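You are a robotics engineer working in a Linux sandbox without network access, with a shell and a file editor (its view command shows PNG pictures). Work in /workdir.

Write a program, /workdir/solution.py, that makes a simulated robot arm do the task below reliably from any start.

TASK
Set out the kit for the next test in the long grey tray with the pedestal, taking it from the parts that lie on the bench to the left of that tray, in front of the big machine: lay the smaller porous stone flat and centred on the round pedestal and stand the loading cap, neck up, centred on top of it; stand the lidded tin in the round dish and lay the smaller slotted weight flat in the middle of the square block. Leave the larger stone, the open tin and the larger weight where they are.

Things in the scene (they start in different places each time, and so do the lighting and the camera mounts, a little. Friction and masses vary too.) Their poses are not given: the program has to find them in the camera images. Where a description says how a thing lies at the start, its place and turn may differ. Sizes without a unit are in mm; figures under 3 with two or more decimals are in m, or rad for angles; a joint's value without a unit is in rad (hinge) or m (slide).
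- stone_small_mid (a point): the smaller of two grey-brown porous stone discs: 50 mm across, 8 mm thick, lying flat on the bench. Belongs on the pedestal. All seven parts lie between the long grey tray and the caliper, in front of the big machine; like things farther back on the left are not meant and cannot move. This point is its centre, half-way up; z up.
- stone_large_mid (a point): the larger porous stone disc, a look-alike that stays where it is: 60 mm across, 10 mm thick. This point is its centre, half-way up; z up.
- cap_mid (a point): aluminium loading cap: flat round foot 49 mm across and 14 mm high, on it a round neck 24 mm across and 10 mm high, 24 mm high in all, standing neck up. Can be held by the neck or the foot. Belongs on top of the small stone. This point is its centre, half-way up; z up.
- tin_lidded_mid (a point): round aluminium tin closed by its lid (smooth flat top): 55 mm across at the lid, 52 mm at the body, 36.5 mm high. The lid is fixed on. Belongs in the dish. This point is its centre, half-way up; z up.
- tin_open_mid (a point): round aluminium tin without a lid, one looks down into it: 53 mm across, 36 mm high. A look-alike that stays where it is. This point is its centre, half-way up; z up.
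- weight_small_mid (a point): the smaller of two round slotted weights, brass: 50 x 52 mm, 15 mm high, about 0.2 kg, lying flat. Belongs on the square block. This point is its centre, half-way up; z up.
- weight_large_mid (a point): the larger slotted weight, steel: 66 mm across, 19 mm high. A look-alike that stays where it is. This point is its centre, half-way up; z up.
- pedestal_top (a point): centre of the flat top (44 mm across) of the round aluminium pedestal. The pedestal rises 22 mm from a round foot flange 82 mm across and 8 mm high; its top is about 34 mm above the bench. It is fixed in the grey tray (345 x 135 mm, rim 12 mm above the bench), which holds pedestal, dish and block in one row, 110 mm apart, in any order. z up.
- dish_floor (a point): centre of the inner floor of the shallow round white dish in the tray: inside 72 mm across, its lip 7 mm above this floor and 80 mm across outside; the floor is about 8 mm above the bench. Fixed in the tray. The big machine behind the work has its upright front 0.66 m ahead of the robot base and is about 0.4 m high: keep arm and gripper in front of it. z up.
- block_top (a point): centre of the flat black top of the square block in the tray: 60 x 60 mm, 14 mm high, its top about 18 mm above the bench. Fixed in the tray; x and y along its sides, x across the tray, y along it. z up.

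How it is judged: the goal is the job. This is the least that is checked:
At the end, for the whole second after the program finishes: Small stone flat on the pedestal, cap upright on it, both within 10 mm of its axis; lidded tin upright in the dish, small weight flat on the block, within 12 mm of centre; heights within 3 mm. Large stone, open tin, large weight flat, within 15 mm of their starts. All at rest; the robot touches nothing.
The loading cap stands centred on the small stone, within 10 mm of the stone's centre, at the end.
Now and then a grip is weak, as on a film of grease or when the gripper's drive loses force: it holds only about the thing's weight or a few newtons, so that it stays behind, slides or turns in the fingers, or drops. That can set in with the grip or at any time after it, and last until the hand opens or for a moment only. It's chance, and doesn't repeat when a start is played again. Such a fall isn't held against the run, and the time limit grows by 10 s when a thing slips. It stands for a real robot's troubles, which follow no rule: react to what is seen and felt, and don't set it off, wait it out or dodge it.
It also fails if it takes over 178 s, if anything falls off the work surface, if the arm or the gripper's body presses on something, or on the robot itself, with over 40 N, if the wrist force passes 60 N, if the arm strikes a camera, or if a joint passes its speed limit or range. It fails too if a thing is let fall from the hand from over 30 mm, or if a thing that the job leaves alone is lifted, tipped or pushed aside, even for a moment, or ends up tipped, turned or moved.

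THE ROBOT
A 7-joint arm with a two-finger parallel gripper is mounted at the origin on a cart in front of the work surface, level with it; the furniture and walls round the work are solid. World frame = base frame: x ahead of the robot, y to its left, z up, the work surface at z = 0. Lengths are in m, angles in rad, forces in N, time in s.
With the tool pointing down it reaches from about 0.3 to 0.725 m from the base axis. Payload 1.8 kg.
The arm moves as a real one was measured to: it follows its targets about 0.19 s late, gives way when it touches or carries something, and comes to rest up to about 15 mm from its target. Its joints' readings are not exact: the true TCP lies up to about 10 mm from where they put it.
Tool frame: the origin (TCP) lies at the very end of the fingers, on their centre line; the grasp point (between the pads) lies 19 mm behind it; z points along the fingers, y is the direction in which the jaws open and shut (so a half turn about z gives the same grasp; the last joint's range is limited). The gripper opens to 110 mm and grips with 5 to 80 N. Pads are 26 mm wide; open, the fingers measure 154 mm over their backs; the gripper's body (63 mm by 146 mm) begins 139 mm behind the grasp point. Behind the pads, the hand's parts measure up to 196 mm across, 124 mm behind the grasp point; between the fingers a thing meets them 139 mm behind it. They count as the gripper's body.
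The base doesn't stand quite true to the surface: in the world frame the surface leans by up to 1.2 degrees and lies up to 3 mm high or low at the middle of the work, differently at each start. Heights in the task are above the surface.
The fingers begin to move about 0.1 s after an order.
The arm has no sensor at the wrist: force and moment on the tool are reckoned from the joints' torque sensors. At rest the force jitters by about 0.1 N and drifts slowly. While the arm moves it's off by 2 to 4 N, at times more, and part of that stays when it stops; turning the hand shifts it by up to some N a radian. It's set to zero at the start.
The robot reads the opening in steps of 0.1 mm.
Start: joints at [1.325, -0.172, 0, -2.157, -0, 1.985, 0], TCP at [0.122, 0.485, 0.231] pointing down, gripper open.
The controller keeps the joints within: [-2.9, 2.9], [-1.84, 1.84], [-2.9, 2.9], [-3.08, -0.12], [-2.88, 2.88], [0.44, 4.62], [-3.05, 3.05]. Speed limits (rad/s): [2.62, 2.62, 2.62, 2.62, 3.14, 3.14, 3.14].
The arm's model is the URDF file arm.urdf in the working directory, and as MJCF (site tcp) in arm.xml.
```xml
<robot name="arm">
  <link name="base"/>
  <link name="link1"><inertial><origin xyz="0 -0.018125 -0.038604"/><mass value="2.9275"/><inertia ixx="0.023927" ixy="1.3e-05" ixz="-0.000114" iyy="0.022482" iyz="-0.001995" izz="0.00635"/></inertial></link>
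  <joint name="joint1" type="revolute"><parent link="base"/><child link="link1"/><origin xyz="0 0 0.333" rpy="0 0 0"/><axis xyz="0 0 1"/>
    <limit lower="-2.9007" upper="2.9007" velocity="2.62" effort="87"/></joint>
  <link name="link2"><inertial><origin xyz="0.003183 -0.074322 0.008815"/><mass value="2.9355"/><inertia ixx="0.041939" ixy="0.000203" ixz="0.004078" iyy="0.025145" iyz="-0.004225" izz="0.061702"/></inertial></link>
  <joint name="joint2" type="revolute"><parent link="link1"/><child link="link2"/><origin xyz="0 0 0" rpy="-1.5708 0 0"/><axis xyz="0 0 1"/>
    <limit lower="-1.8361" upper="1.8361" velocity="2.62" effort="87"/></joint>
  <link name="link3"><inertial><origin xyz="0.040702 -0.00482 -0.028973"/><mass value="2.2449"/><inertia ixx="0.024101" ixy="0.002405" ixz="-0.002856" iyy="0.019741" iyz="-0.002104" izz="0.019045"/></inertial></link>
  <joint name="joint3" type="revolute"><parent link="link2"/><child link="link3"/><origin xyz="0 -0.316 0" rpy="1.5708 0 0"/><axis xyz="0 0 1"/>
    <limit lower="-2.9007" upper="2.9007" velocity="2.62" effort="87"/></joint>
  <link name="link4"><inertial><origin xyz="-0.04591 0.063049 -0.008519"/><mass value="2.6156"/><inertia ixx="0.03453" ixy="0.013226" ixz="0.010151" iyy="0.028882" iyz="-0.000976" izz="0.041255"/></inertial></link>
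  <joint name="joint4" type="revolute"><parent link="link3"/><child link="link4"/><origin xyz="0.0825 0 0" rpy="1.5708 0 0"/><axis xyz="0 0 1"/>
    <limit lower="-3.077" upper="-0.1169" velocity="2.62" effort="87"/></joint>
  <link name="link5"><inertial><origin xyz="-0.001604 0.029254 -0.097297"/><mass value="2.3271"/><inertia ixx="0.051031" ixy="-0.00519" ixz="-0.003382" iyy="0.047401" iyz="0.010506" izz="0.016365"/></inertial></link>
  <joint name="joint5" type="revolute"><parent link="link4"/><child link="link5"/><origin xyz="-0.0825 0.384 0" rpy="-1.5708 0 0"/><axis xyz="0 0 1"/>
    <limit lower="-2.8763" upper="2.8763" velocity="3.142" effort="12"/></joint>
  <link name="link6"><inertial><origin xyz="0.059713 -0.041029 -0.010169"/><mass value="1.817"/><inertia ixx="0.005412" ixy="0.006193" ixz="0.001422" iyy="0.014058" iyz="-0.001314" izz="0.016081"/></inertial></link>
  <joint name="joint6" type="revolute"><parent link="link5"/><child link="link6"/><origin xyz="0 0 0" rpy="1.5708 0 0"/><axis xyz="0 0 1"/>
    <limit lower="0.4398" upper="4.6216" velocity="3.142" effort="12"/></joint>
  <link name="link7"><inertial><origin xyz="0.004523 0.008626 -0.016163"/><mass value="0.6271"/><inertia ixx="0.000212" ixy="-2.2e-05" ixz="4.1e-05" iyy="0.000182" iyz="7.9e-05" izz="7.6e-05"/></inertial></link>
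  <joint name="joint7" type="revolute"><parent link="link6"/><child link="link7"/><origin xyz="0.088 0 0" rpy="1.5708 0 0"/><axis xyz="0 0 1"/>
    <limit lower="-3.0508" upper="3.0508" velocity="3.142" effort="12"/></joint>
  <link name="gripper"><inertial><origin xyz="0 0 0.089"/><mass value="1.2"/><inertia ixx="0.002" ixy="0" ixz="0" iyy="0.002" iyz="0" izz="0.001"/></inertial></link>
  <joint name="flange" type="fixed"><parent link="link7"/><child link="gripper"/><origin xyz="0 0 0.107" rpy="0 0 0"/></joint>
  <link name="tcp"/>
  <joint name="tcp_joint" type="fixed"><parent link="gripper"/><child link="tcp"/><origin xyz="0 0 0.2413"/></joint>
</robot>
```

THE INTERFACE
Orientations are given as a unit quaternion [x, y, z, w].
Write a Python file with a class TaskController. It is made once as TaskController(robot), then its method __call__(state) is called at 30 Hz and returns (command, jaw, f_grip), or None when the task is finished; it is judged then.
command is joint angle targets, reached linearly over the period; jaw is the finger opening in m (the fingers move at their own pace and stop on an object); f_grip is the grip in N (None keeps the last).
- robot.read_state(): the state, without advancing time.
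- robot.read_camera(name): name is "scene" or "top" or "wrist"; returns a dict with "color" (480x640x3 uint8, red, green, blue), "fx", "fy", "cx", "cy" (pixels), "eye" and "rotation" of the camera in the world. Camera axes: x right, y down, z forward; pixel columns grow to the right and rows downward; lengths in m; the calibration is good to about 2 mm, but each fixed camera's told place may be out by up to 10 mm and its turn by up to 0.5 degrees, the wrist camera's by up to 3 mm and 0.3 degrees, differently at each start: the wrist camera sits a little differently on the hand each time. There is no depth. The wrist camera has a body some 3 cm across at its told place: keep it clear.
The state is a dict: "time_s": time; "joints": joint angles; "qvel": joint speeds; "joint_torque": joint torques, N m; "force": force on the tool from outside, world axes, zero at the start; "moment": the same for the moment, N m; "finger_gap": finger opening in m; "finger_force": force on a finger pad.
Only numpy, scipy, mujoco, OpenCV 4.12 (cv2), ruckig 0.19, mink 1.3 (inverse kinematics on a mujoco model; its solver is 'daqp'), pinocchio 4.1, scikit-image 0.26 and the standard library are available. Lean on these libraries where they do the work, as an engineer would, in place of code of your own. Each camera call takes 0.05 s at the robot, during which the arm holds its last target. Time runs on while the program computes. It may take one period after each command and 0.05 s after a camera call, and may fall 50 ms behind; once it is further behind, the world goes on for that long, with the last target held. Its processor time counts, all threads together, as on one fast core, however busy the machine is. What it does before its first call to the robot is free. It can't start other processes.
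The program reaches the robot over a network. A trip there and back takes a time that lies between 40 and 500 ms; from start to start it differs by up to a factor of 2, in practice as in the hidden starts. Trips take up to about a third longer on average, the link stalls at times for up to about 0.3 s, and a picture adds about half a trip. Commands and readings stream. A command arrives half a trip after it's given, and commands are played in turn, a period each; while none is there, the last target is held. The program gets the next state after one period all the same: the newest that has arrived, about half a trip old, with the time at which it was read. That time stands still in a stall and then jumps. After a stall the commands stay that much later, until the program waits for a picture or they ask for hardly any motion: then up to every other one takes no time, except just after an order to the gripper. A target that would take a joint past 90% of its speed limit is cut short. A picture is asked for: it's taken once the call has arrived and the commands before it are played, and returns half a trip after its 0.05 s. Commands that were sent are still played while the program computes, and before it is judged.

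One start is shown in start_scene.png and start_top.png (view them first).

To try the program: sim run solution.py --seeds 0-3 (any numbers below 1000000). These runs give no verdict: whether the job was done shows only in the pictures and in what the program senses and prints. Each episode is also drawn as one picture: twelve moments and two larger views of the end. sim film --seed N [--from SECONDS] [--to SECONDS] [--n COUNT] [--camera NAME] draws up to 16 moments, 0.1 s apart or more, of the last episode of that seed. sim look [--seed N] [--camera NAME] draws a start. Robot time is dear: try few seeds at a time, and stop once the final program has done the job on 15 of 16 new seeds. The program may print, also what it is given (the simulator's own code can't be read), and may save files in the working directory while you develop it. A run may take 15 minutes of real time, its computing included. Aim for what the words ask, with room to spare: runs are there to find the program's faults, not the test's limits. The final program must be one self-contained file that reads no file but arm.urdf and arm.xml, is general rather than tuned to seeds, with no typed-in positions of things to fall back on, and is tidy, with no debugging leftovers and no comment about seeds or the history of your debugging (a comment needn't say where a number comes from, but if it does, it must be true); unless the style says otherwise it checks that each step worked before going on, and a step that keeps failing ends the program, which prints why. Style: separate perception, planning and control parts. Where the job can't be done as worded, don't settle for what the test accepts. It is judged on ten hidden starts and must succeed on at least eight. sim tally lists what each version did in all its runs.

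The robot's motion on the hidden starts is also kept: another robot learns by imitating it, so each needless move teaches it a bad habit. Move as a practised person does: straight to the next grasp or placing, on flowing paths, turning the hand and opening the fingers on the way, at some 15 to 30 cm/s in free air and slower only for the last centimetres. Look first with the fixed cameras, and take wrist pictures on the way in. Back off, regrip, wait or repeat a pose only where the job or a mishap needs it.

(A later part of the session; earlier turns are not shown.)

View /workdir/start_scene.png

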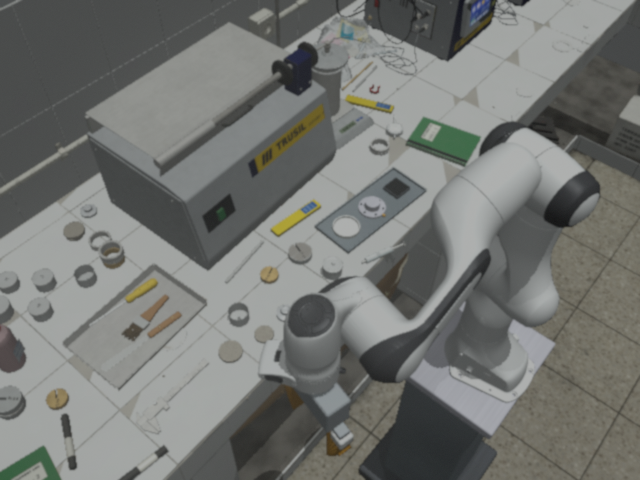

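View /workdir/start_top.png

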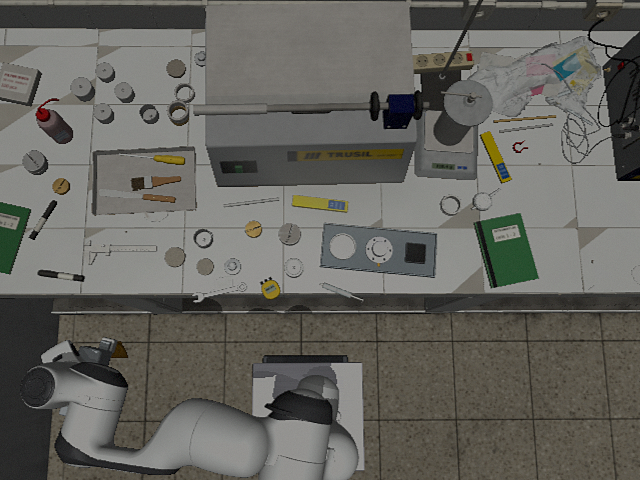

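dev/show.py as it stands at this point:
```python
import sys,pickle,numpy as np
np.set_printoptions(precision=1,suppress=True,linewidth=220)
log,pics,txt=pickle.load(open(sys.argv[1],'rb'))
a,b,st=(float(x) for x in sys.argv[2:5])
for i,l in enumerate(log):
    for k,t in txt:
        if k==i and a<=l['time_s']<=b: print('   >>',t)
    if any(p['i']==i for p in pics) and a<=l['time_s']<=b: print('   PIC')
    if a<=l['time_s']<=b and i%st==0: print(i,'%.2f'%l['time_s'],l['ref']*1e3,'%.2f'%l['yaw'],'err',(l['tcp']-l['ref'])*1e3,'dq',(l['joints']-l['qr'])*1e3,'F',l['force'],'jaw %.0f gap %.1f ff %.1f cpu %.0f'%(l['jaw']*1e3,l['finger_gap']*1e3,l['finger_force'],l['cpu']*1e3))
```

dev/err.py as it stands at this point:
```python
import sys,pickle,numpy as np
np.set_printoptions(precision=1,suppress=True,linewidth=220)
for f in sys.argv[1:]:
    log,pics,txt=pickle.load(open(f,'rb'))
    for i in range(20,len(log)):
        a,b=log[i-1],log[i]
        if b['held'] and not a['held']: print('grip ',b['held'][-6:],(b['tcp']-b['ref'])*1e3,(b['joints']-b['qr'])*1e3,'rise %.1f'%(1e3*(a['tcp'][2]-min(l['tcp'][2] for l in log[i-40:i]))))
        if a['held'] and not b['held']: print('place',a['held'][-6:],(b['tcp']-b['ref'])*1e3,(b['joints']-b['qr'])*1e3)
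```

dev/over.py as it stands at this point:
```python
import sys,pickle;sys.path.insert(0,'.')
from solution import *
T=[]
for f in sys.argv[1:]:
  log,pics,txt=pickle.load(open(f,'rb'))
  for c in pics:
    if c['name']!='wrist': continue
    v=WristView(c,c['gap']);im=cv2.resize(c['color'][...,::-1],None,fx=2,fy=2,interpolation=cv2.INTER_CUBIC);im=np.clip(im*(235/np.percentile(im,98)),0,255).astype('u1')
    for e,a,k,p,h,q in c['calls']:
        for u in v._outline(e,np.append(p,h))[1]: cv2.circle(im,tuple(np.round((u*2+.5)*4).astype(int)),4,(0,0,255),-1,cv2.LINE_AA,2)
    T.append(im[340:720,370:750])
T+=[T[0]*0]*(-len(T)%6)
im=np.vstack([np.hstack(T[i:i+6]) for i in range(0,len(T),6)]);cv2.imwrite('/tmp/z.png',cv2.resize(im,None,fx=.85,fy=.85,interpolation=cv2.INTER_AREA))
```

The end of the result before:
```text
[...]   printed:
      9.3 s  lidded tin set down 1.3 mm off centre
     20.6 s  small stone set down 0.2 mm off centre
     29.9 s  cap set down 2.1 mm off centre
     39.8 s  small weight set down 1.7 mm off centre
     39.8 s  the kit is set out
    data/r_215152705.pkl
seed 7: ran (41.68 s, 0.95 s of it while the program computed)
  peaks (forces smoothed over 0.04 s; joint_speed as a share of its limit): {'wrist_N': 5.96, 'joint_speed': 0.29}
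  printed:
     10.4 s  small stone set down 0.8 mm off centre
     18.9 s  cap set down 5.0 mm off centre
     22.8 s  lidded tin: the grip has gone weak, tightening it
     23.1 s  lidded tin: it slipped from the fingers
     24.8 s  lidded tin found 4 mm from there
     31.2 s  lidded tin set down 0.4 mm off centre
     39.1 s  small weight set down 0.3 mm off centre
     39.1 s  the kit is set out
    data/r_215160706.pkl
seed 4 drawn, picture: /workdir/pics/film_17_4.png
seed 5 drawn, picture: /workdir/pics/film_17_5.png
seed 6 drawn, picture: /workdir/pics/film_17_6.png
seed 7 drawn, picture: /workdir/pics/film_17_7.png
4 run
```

```bash
cd /workdir; python dev/show.py data/r_215160706.pkl 22.5 23.3 1 | cut -c1-70,110-;python dev/show.py data/r_215160706.pkl 17.9 19 2; python dev/conf.py -v data/r_2151*.pkl; python dev/err.py data/r_2151*.pkl; sed -i 's/np.append(p,h))\[1\]: cv2/np.append(p,h))[1][::2]: cv2/' dev/over.py; python dev/over.py data/r_215160706.pkl data/r_215152705.pkl
```

View /workdir/pics/film_17_7.png

View /tmp/z.png

```text
598 22.52 [458.4 -64.1  18.6] 0.97 err [ 0.8 -0.3 -0.3] dq [ 1.4  2.3  0.4] jaw 35 gap 58.0 ff 0.0 cpu 0
599 22.56 [458.4 -64.1  18.6] 0.97 err [ 0.8 -0.3 -0.3] dq [ 1.4  2.3  0.5] jaw 35 gap 49.9 ff 25.0 cpu 1
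600 22.58 [458.4 -64.1  18.7] 0.97 err [ 0.8 -0.3 -0.3] dq [ 1.4  2.4  0.7] jaw 35 gap 49.9 ff 25.0 cpu 1
601 22.62 [458.4 -64.1  18.9] 0.97 err [ 0.8 -0.3 -0.6] dq [ 1.4  3.1  0.7] jaw 35 gap 49.9 ff 25.0 cpu 0
602 22.66 [458.4 -64.1  19.6] 0.97 err [ 0.8 -0.3 -1.3] dq [ 1.4  4.8  0.6] jaw 35 gap 49.9 ff 25.0 cpu 0
603 22.70 [458.4 -64.1  21. ] 0.97 err [ 0.8 -0.3 -2.6] dq [ 1.4  8.1  0.5] jaw 35 gap 49.9 ff 25.0 cpu 0
604 22.73 [458.4 -64.1  23.2] 0.97 err [ 0.8 -0.3 -4.9] dq [ 1.4 13.5  0.8] jaw 35 gap 49.0 ff 26.1 cpu 1
605 22.77 [458.4 -64.1  26.3] 0.97 err [ 0.8 -0.3 -7.9] dq [ 1.4 20.9  0.7] jaw 35 gap 49.4 ff 13.4 cpu 1
606 22.80 [458.4 -64.2  30. ] 0.97 err [  0.9  -0.3 -11.6] dq [ 1.5 29.5  0.9] jaw 35 gap 49.6 ff 11.7 cpu 0
   >> lidded tin: the grip has gone weak, tightening it
607 22.83 [458.5 -64.4  34.2] 0.97 err [  0.8  -0.1 -15.8] dq [ 1.9 39.4  0.8] jaw 35 gap 49.6 ff 11.3 cpu 0
608 22.87 [458.6 -65.   38.6] 0.97 err [  0.6   0.5 -20.2] dq [ 3.1 48.4  0.8] jaw 35 gap 49.6 ff 11.1 cpu 0
609 22.88 [459.  -66.1  43. ] 0.97 err [  0.3   1.7 -24.6] dq [  5.4   0.2 -0.4  0. ] jaw 35 gap 49.6 ff 11.1 cpu 0
610 22.93 [459.5 -68.   47.2] 0.97 err [ -0.1   3.5 -28. ] dq [  9.3   0.1 -0.8 -1.2] jaw 35 gap 49.6 ff 11.1 cpu 0
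611 22.97 [460.1 -70.7  51. ] 0.97 err [ -0.9   6.3 -30.4] dq [ 14.9  -0.3 -0.8 -1.4] jaw 35 gap 49.4 ff 11.1 cpu 0
612 23.01 [460.9 -74.3  54. ] 0.97 err [ -1.8   9.9 -30.4] dq [ 22.3  -0.1 -0.5 -1.6] jaw 35 gap 49.1 ff 11.1 cpu 0
613 23.03 [461.6 -78.8  56.3] 0.97 err [ -2.5  14.4 -30.1] dq [ 31.6   0.  -0.4 -1.5] jaw 35 gap 48.8 ff 11.1 cpu 0
614 23.07 [462.4 -84.2  57.6] 0.97 err [ -3.1  19.8 -27.3] dq [ 42.6  -0.7 -0.4 -1.4] jaw 35 gap 48.2 ff 11.1 cpu 0
615 23.10 [463.1 -90.5  58.3] 0.97 err [ -3.5  26.  -23.3] dq [ 55.3  -0.4 -0.3 -0.1] jaw 35 gap 47.2 ff 11.0 cpu 0
616 23.12 [463.8 -97.6  58.6] 0.97 err [ -3.8  32.8 -19.9] dq [ 69.3  -0.8  0.6  0.3] jaw 35 gap 43.8 ff 0.5 cpu 0
   >> lidded tin: it slipped from the fingers
617 23.15 [ 464.6 -105.5   58.6] 0.97 err [ -4.1  40.1 -16.1] dq [ 83.F [-0.2  1.7  0.4] jaw 75 gap 40.1 ff 0.0 cpu 0
618 23.18 [ 465.3 -113.9   58.6] 0.97 err [ -4.   46.9 -11.2] dq [ 97.F [0.1 1.5 0.7] jaw 75 gap 37.6 ff 0.0 cpu 0
619 23.23 [ 465.9 -122.7   58.6] 0.97 err [-3.2 51.6 -4.7] dq [106.7 -0.6 1.6 0.5] jaw 75 gap 36.0 ff 0.0 cpu 0
620 23.27 [ 466.6 -131.6   58.6] 0.97 err [-3.  56.5 -1.3] dq [116.1 -1.  1.2 0.3] jaw 75 gap 35.4 ff 0.0 cpu 0
621 23.30 [ 467.1 -140.5   58.6] 0.97 err [-2.7 60.5  1.1] dq [123.2 -0.3 0.6 0.4] jaw 75 gap 35.2 ff 0.0 cpu 1
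476 17.96 [ 474.6 -428.6   49.3] 0.97 err [-0.9  0.7 13.2] dq [  3.6 -20.1  -3.4   6.9   0.  -29.8   0.3] F [-0.7 -0.1 -0.6] jaw 29 gap 43.8 ff 25.0 cpu 0
478 18.03 [ 474.6 -428.6   47.3] 0.97 err [-1.   0.7  7.1] dq [  3.6 -10.9  -3.4   4.1   0.  -18.6   0.2] F [-0.6 -0.6 -0.7] jaw 29 gap 43.8 ff 25.0 cpu 0
480 18.10 [ 474.6 -428.6   45.3] 0.97 err [-1.   0.7  4.3] dq [  3.6  -6.4  -3.4   3.3   0.  -13.8   0.2] F [-0.7 -0.8 -1.4] jaw 29 gap 43.8 ff 25.0 cpu 0
482 18.17 [ 474.6 -428.6   43.3] 0.97 err [-0.8  0.6  4.1] dq [  3.6  -5.7  -3.4   3.7   0.  -13.3   0.2] F [-0.8 -0.6 -0.7] jaw 29 gap 43.8 ff 25.0 cpu 0
484 18.23 [ 474.6 -428.6   41.8] 0.97 err [-0.5  0.3  4.3] dq [  3.6  -5.7  -3.4   4.    0.  -12.8   0.2] F [-1.3 -1.  -0.1] jaw 29 gap 43.8 ff 25.0 cpu 1
486 18.30 [ 474.6 -428.6   41. ] 0.97 err [-0.4  0.2  3.8] dq [  3.6  -4.8  -3.4   3.9   0.  -11.1   0.2] F [-0.7 -1.  -0.1] jaw 29 gap 43.8 ff 25.0 cpu 0
488 18.36 [ 474.6 -428.6   40.2] 0.97 err [-0.3  0.1  3.3] dq [ 3.6 -4.1 -3.4  3.6  0.  -9.7  0.2] F [-1.  -0.9  0.8] jaw 29 gap 43.8 ff 25.0 cpu 0
490 18.43 [ 474.6 -428.6   39.4] 0.97 err [ 0.1 -0.3  3.9] dq [ 3.6 -4.9 -3.4  3.8  0.  -9.3  0.2] F [-1.4 -0.8  4.2] jaw 29 gap 43.8 ff 25.0 cpu 0
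492 18.50 [ 474.6 -428.6   38.9] 0.97 err [ 0.2 -0.4  4.5] dq [ 3.5 -5.6 -3.4  4.   0.  -9.8  0.2] F [-1.4 -0.6  3. ] jaw 29 gap 43.8 ff 25.0 cpu 0
494 18.56 [ 474.6 -428.6   40. ] 0.97 err [ 0.2 -0.4  3.4] dq [ 3.5 -3.9 -3.4  3.5  0.  -7.4  0.2] F [-1.4 -0.7  3.2] jaw 29 gap 43.8 ff 25.0 cpu 0
496 18.63 [ 474.6 -428.6   42.1] 0.97 err [ 0.2 -0.4  1.2] dq [ 3.5 -0.6 -3.4  2.4  0.  -3.1  0.2] F [-1.6 -0.6  3.7] jaw 29 gap 43.8 ff 25.0 cpu 0
498 18.68 [ 474.6 -428.6   43.6] 0.97 err [ 0.2 -0.4 -0.3] dq [ 3.5  1.7 -3.4  1.7  0.   0.   0.2] F [-1.7 -0.6  4.1] jaw 29 gap 43.8 ff 25.0 cpu 0
500 18.77 [ 474.6 -428.6   43.8] 0.97 err [ 0.2 -0.4 -0.5] dq [ 3.5  1.9 -3.4  1.5  0.   0.5  0.2] F [-1.7 -0.5  4.6] jaw 69 gap 43.8 ff 25.0 cpu 1
502 18.83 [ 474.6 -428.6   43.8] 0.97 err [ 0.3 -0.4 -0.2] dq [ 3.5  1.4 -3.4  1.5  0.   0.3  0.2] F [-0.7 -1.3  0.1] jaw 69 gap 43.8 ff 25.0 cpu 0
504 18.90 [ 474.6 -428.6   43.8] 0.97 err [ 0.1 -0.3 -0.1] dq [ 3.5  1.1 -3.4  1.5  0.  -0.6  0.2] F [-0.8 -1.2  0.2] jaw 69 gap 43.8 ff 25.0 cpu 0
   >> cap set down 5.0 mm off centre
   PIC
data/r_215140720.pkl
 place small weight -0.1 hand [ 0.19 -0.2   7.51]   set [-1.14 -0.49  1.48] handerr [-1.26 -0.66  1.36] traymove [ 1.12 -0.37  0.6 ] samepic [-2.   -0.09  0.13]
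 pick small stone 2.0
 place small stone 3.9 hand [-0.18 -0.11  4.21]   set [-2.03  0.89 -0.99] handerr [-1.83  0.9  -3.26] traymove [ 0.31 -0.26  0.11] samepic [-2.62  1.23 -0.01]
 pick cap 3.8
 place cap 2.0 hand [-0.1   0.13  4.9 ]   set [-2.79 -0.11  0.39] handerr [-2.58  0.45 -0.44] traymove [ 0.03 -0.4   0.66] samepic [-2.93  0.19  0.04]
 place lidded tin -1.3 hand [-0.17 -0.33 14.98]   set [0.3  0.97 0.11] handerr [-0.54  0.87 -0.33] traymove [ 0.22 -0.39  0.21] samepic [ 0.05  1.35 -0.02]
data/r_215141974.pkl
 place lidded tin 3.0 hand [-0.35 -0.98 15.7 ]   set [-1.02  0.48 -1.9 ] handerr [-1.42  0.54 -3.62] traymove [-0.16 -0.52  1.05] samepic [-1.77  0.75 -0.49]
 pick small weight 5.4
 place small weight -1.9 hand [-0.2  -0.95  6.01]   set [-0.19  0.12  1.17] handerr [-0.54  0.14  1.62] traymove [ 1.09 -1.44  0.33] samepic [-0.98  1.61  0.08]
 pick small stone 0.2
 place small stone 3.6 hand [ 0.08 -0.92  3.53]   set [-1.    0.88 -0.36] handerr [-0.35  0.72 -3.9 ] traymove [-0.11 -0.46  2.02] samepic [-1.54  1.14 -0.13]
 pick cap -0.1
 place cap 1.0 hand [ 0.2  -0.33  4.44]   set [ 0.71 -1.06  0.78] handerr [ 0.63 -0.91 -0.03] traymove [0.33 0.11 1.23] samepic [ 0.25 -1.09  0.02]
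data/r_215152705.pkl
 place lidded tin 2.2 hand [ 1.8   0.2  14.78]   set [-1.12 -0.6  -1.31] handerr [-1.43 -0.72 -3.59] traymove [ 1.11 -0.48 -0.12] samepic [-2.57 -0.18 -0.17]
 pick small stone -5.4
 place small stone -0.7 hand [-1.6   0.08  2.23]   set [-0.15  0.    0.47] handerr [-0.53  0.07 -0.39] traymove [ 0.41 -0.24  0.35] samepic [-0.52  0.24  0.03]
 pick cap 1.0
 place cap -0.2 hand [1.26 1.03 4.21]   set [ 1.01 -1.79  1.51] handerr [ 0.67 -0.88  0.55] traymove [0.36 0.09 0.94] samepic [ 0.83 -1.84  0.08]
 place small weight -1.6 hand [ 1.7  -0.35  6.33]   set [ 1.29 -1.    1.31] handerr [ 0.75 -1.28  1.35] traymove [ 0.42 -0.1   2.05] samepic [ 0.58 -0.95 -0.03]
data/r_215160706.pkl
 pick small stone 0.1
 place small stone -5.8 hand [ 0.96 -1.89  3.18]   set [-0.9  -0.04  5.07] handerr [-1.29 -0.62  6.67] traymove [ 0.61 -0.42  4.02] samepic [-1.31  0.37  0.12]
 pick cap -1.2
 place cap 0.7 hand [-0.29 -1.96  3.76]   set [ 4.57  1.48 -2.02] handerr [ 0.1   0.31 -0.27] traymove [ 0.51 -0.52 -0.05] samepic [ 3.74  1.89 -0.07]
cap           cap            2 ok 2 q 0.77..0.86 ring 0.74..0.84 grain 0.90..1.81 tint -0.01..0.08 spread 0.13..0.19
cap           cap*           4 ok 4 q 0.67..0.80 ring 0.56..0.75 grain 1.25..2.46 tint -0.02..0.08 spread 0.13..0.57
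cap           held           4 ok 4 q 0.74..0.88 ring 0.65..0.81 grain 0.80..1.43 tint -0.02..0.08 spread 0.15..0.46
cap           set            4 ok 4 q 0.81..0.86 ring 0.75..0.79 grain 0.61..1.50 tint -0.02..0.08 spread 0.14..0.44
lidded tin    held           3 ok 3 q 0.78..0.82 ring 0.60..0.75 grain 0.19..0.26 tint -0.00..0.08 spread 0.06..0.09
lidded tin    lidded tin     1 ok 1 q 0.68..0.68 ring 0.57..0.57 grain 0.26..0.26 tint 0.10..0.10 spread 0.16..0.16
lidded tin    lidded tin*    4 ok 4 q 0.55..0.74 ring 0.42..0.68 grain 0.15..0.41 tint -0.00..0.07 spread 0.05..0.08
lidded tin    open tin       4 ok 0 q 0.47..0.67 ring 0.09..0.50 grain 0.21..0.41 tint 0.01..0.10 spread 0.33..1.15
lidded tin    set            3 ok 3 q 0.75..0.79 ring 0.59..0.72 grain 0.16..0.25 tint -0.00..0.08 spread 0.06..0.06
small stone   cap            2 ok 1 q 0.76..0.88 ring 0.70..0.86 grain 1.09..1.71 tint -0.01..0.08 spread 0.11..0.20
small stone   cap*           4 ok 4 q 0.76..0.85 ring 0.71..0.82 grain 1.24..2.44 tint -0.02..0.08 spread 0.16..0.60
small stone   held           4 ok 4 q 0.93..0.94 ring 0.92..0.93 grain 1.62..2.06 tint 0.11..0.21 spread 0.11..0.13
small stone   set            4 ok 4 q 0.87..0.92 ring 0.84..0.91 grain 1.57..1.94 tint 0.11..0.21 spread 0.10..0.12
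small stone   small stone    2 ok 2 q 0.92..0.93 ring 0.90..0.96 grain 1.69..1.85 tint 0.11..0.15 spread 0.09..0.11
small stone   small stone*   4 ok 4 q 0.89..0.97 ring 0.90..0.96 grain 1.54..1.88 tint 0.11..0.21 spread 0.09..0.11
small weight  held           3 ok 3 q 0.87..0.97 ring 0.86..0.97 grain 0.65..0.74 tint 0.54..0.62 spread 0.07..0.07
small weight  set            3 ok 3 q 0.90..0.92 ring 0.88..0.91 grain 0.62..0.73 tint 0.55..0.60 spread 0.05..0.07
small weight  small weight   2 ok 2 q 0.82..0.87 ring 0.81..0.86 grain 0.48..0.54 tint 0.44..0.51 spread 0.04..0.05
small weight  small weight*  3 ok 3 q 0.87..0.91 ring 0.83..0.88 grain 0.64..1.08 tint 0.51..0.64 spread 0.07..0.07
grip  weight [ 1.7 -1.1  0.4] [ 3.6  0.2 -6.5  0.8 -0.3  1.8 -1.7] rise 0.0
place weight [-0.8 -1.4 -0.6] [ 3.6  1.9 -5.4  1.2 -0.3  0.7 -1.3]
grip   stone [ 1.1 -0.4  2.8] [ 0.9 -6.2 -1.8  1.4 -0.3 -5.3 -0.3] rise 3.3
place  stone [ 1.2 -1.5 -0.5] [ 2.9  2.5 -3.6  1.2 -0.3  5.4 -0.4]
grip  cap [ 0.9 -0.9  1.8] [-0.  -2.9 -1.7  1.1 -0.6 -3.5 -0.9] rise 2.8
place cap [ 0.2 -1.  -0.5] [ 3.9  2.  -4.6  1.  -0.6  2.  -0. ]
grip  ed tin [ 1.2 -0.8 -0.8] [ 0.6  3.8 -1.9  2.7 -0.6  1.8 -0. ] rise 0.3
place ed tin [ 1.2 -1.1 -0.5] [ 3.4  2.9 -4.   1.9 -0.6  3.5  0.6]
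grip  ed tin [ 1.2 -1.6 -0.2] [ 3.6  1.5 -6.9  1.2  0.   0.9 -1.9] rise 0.1
place ed tin [ 0.3 -2.  -0.5] [ 4.3  2.5 -5.9  1.5  0.   4.  -0.9]
grip  weight [ 1.1 -0.6 -0.2] [ 0.9  2.  -2.   2.1 -0.1  0.9 -0.5] rise 0.4
place weight [ 0.2 -0.7 -0.5] [ 3.4  2.1 -3.9  1.6 -0.1  0.6  0.6]
grip   stone [ 1.2 -0.1  3. ] [ 1.4 -6.4 -1.9  1.5 -0.1 -5.6  1.6] rise 3.4
place  stone [ 1.7 -1.1 -0.4] [ 2.2  2.6 -2.9  1.4 -0.1  5.3  0.4]
grip  cap [-0.1 -0.9  0.9] [ 0.9 -1.5 -1.7  0.4 -0.3 -3.5  0.9] rise 2.1
place cap [-0.2 -0.8 -0.5] [ 3.3  2.1 -4.4  1.7 -0.2 -1.  -0.4]
grip  ed tin [ 1.4 -1.6  0.1] [ 5.1  1.  -9.2  1.4  0.   0.5 -2. ] rise 0.1
place ed tin [-0.4 -1.8 -0.3] [ 5.6  1.8 -7.4  1.5  0.   1.6 -1.4]
grip   stone [ 1.  -0.4  2.3] [-0.4 -4.4 -1.3  1.   0.  -4.2 -0.4] rise 2.4
place  stone [ 0.3 -0.8 -0.5] [ 5.1  2.3 -5.5  1.7  0.   1.   0.6]
grip  cap [ 0.5 -0.7  1.2] [ 0.2 -1.7 -1.5  1.2  0.  -2.9 -1.3] rise 2.3
place cap [-0.7 -0.4 -0.6] [ 3.6  2.  -4.4  1.9  0.  -2.6 -1.3]
grip  weight [ 0.8 -0.6 -0.7] [-0.3  1.9 -1.3  0.6  0.   1.3 -0.9] rise 0.2
place weight [-0.7 -1.1 -0.7] [ 4.8  2.2 -6.5  1.6  0.  -1.7 -0. ]
grip   stone [ 1.6 -1.3  2. ] [ 3.3 -3.8 -6.2  0.4  0.  -3.2 -1.7] rise 2.3
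place  stone [-0.8 -1.4 -0.4] [ 3.5  1.8 -5.4  1.7  0.  -0.2 -1.4]
grip  cap [ 0.8 -0.3  1.5] [ 1.6 -2.  -1.8  1.6  0.  -2.5  0.8] rise 2.6
place cap [ 0.2 -0.4 -0.5] [ 3.5  1.9 -3.4  1.5  0.   0.4  0.2]
grip  ed tin [ 0.8 -0.3 -0.3] [ 1.4  2.4 -1.8  2.1  0.   0.8  0.2] rise 0.2
place ed tin [ -4.1  40.1 -16.1] [ 83.9   3.1  -1.8 -50.5   0.   56.9  82.8]
grip  ed tin [ 0.8 -0.8 -0.5] [ 0.3  3.1 -1.6  2.4  0.   1.1 -1.2] rise 0.2
place ed tin [ 0.9 -0.9 -0.6] [ 2.4  2.7 -2.5  1.7  0.   3.2  0.6]
grip  weight [ 0.9 -0.1 -0.1] [ 0.7  1.7 -1.4  1.9  0.   0.5  0.1] rise 0.2
place weight [ 0.8 -1.  -0.6] [ 3.8  2.8 -4.5  1.7  0.   2.6  0.2]
```

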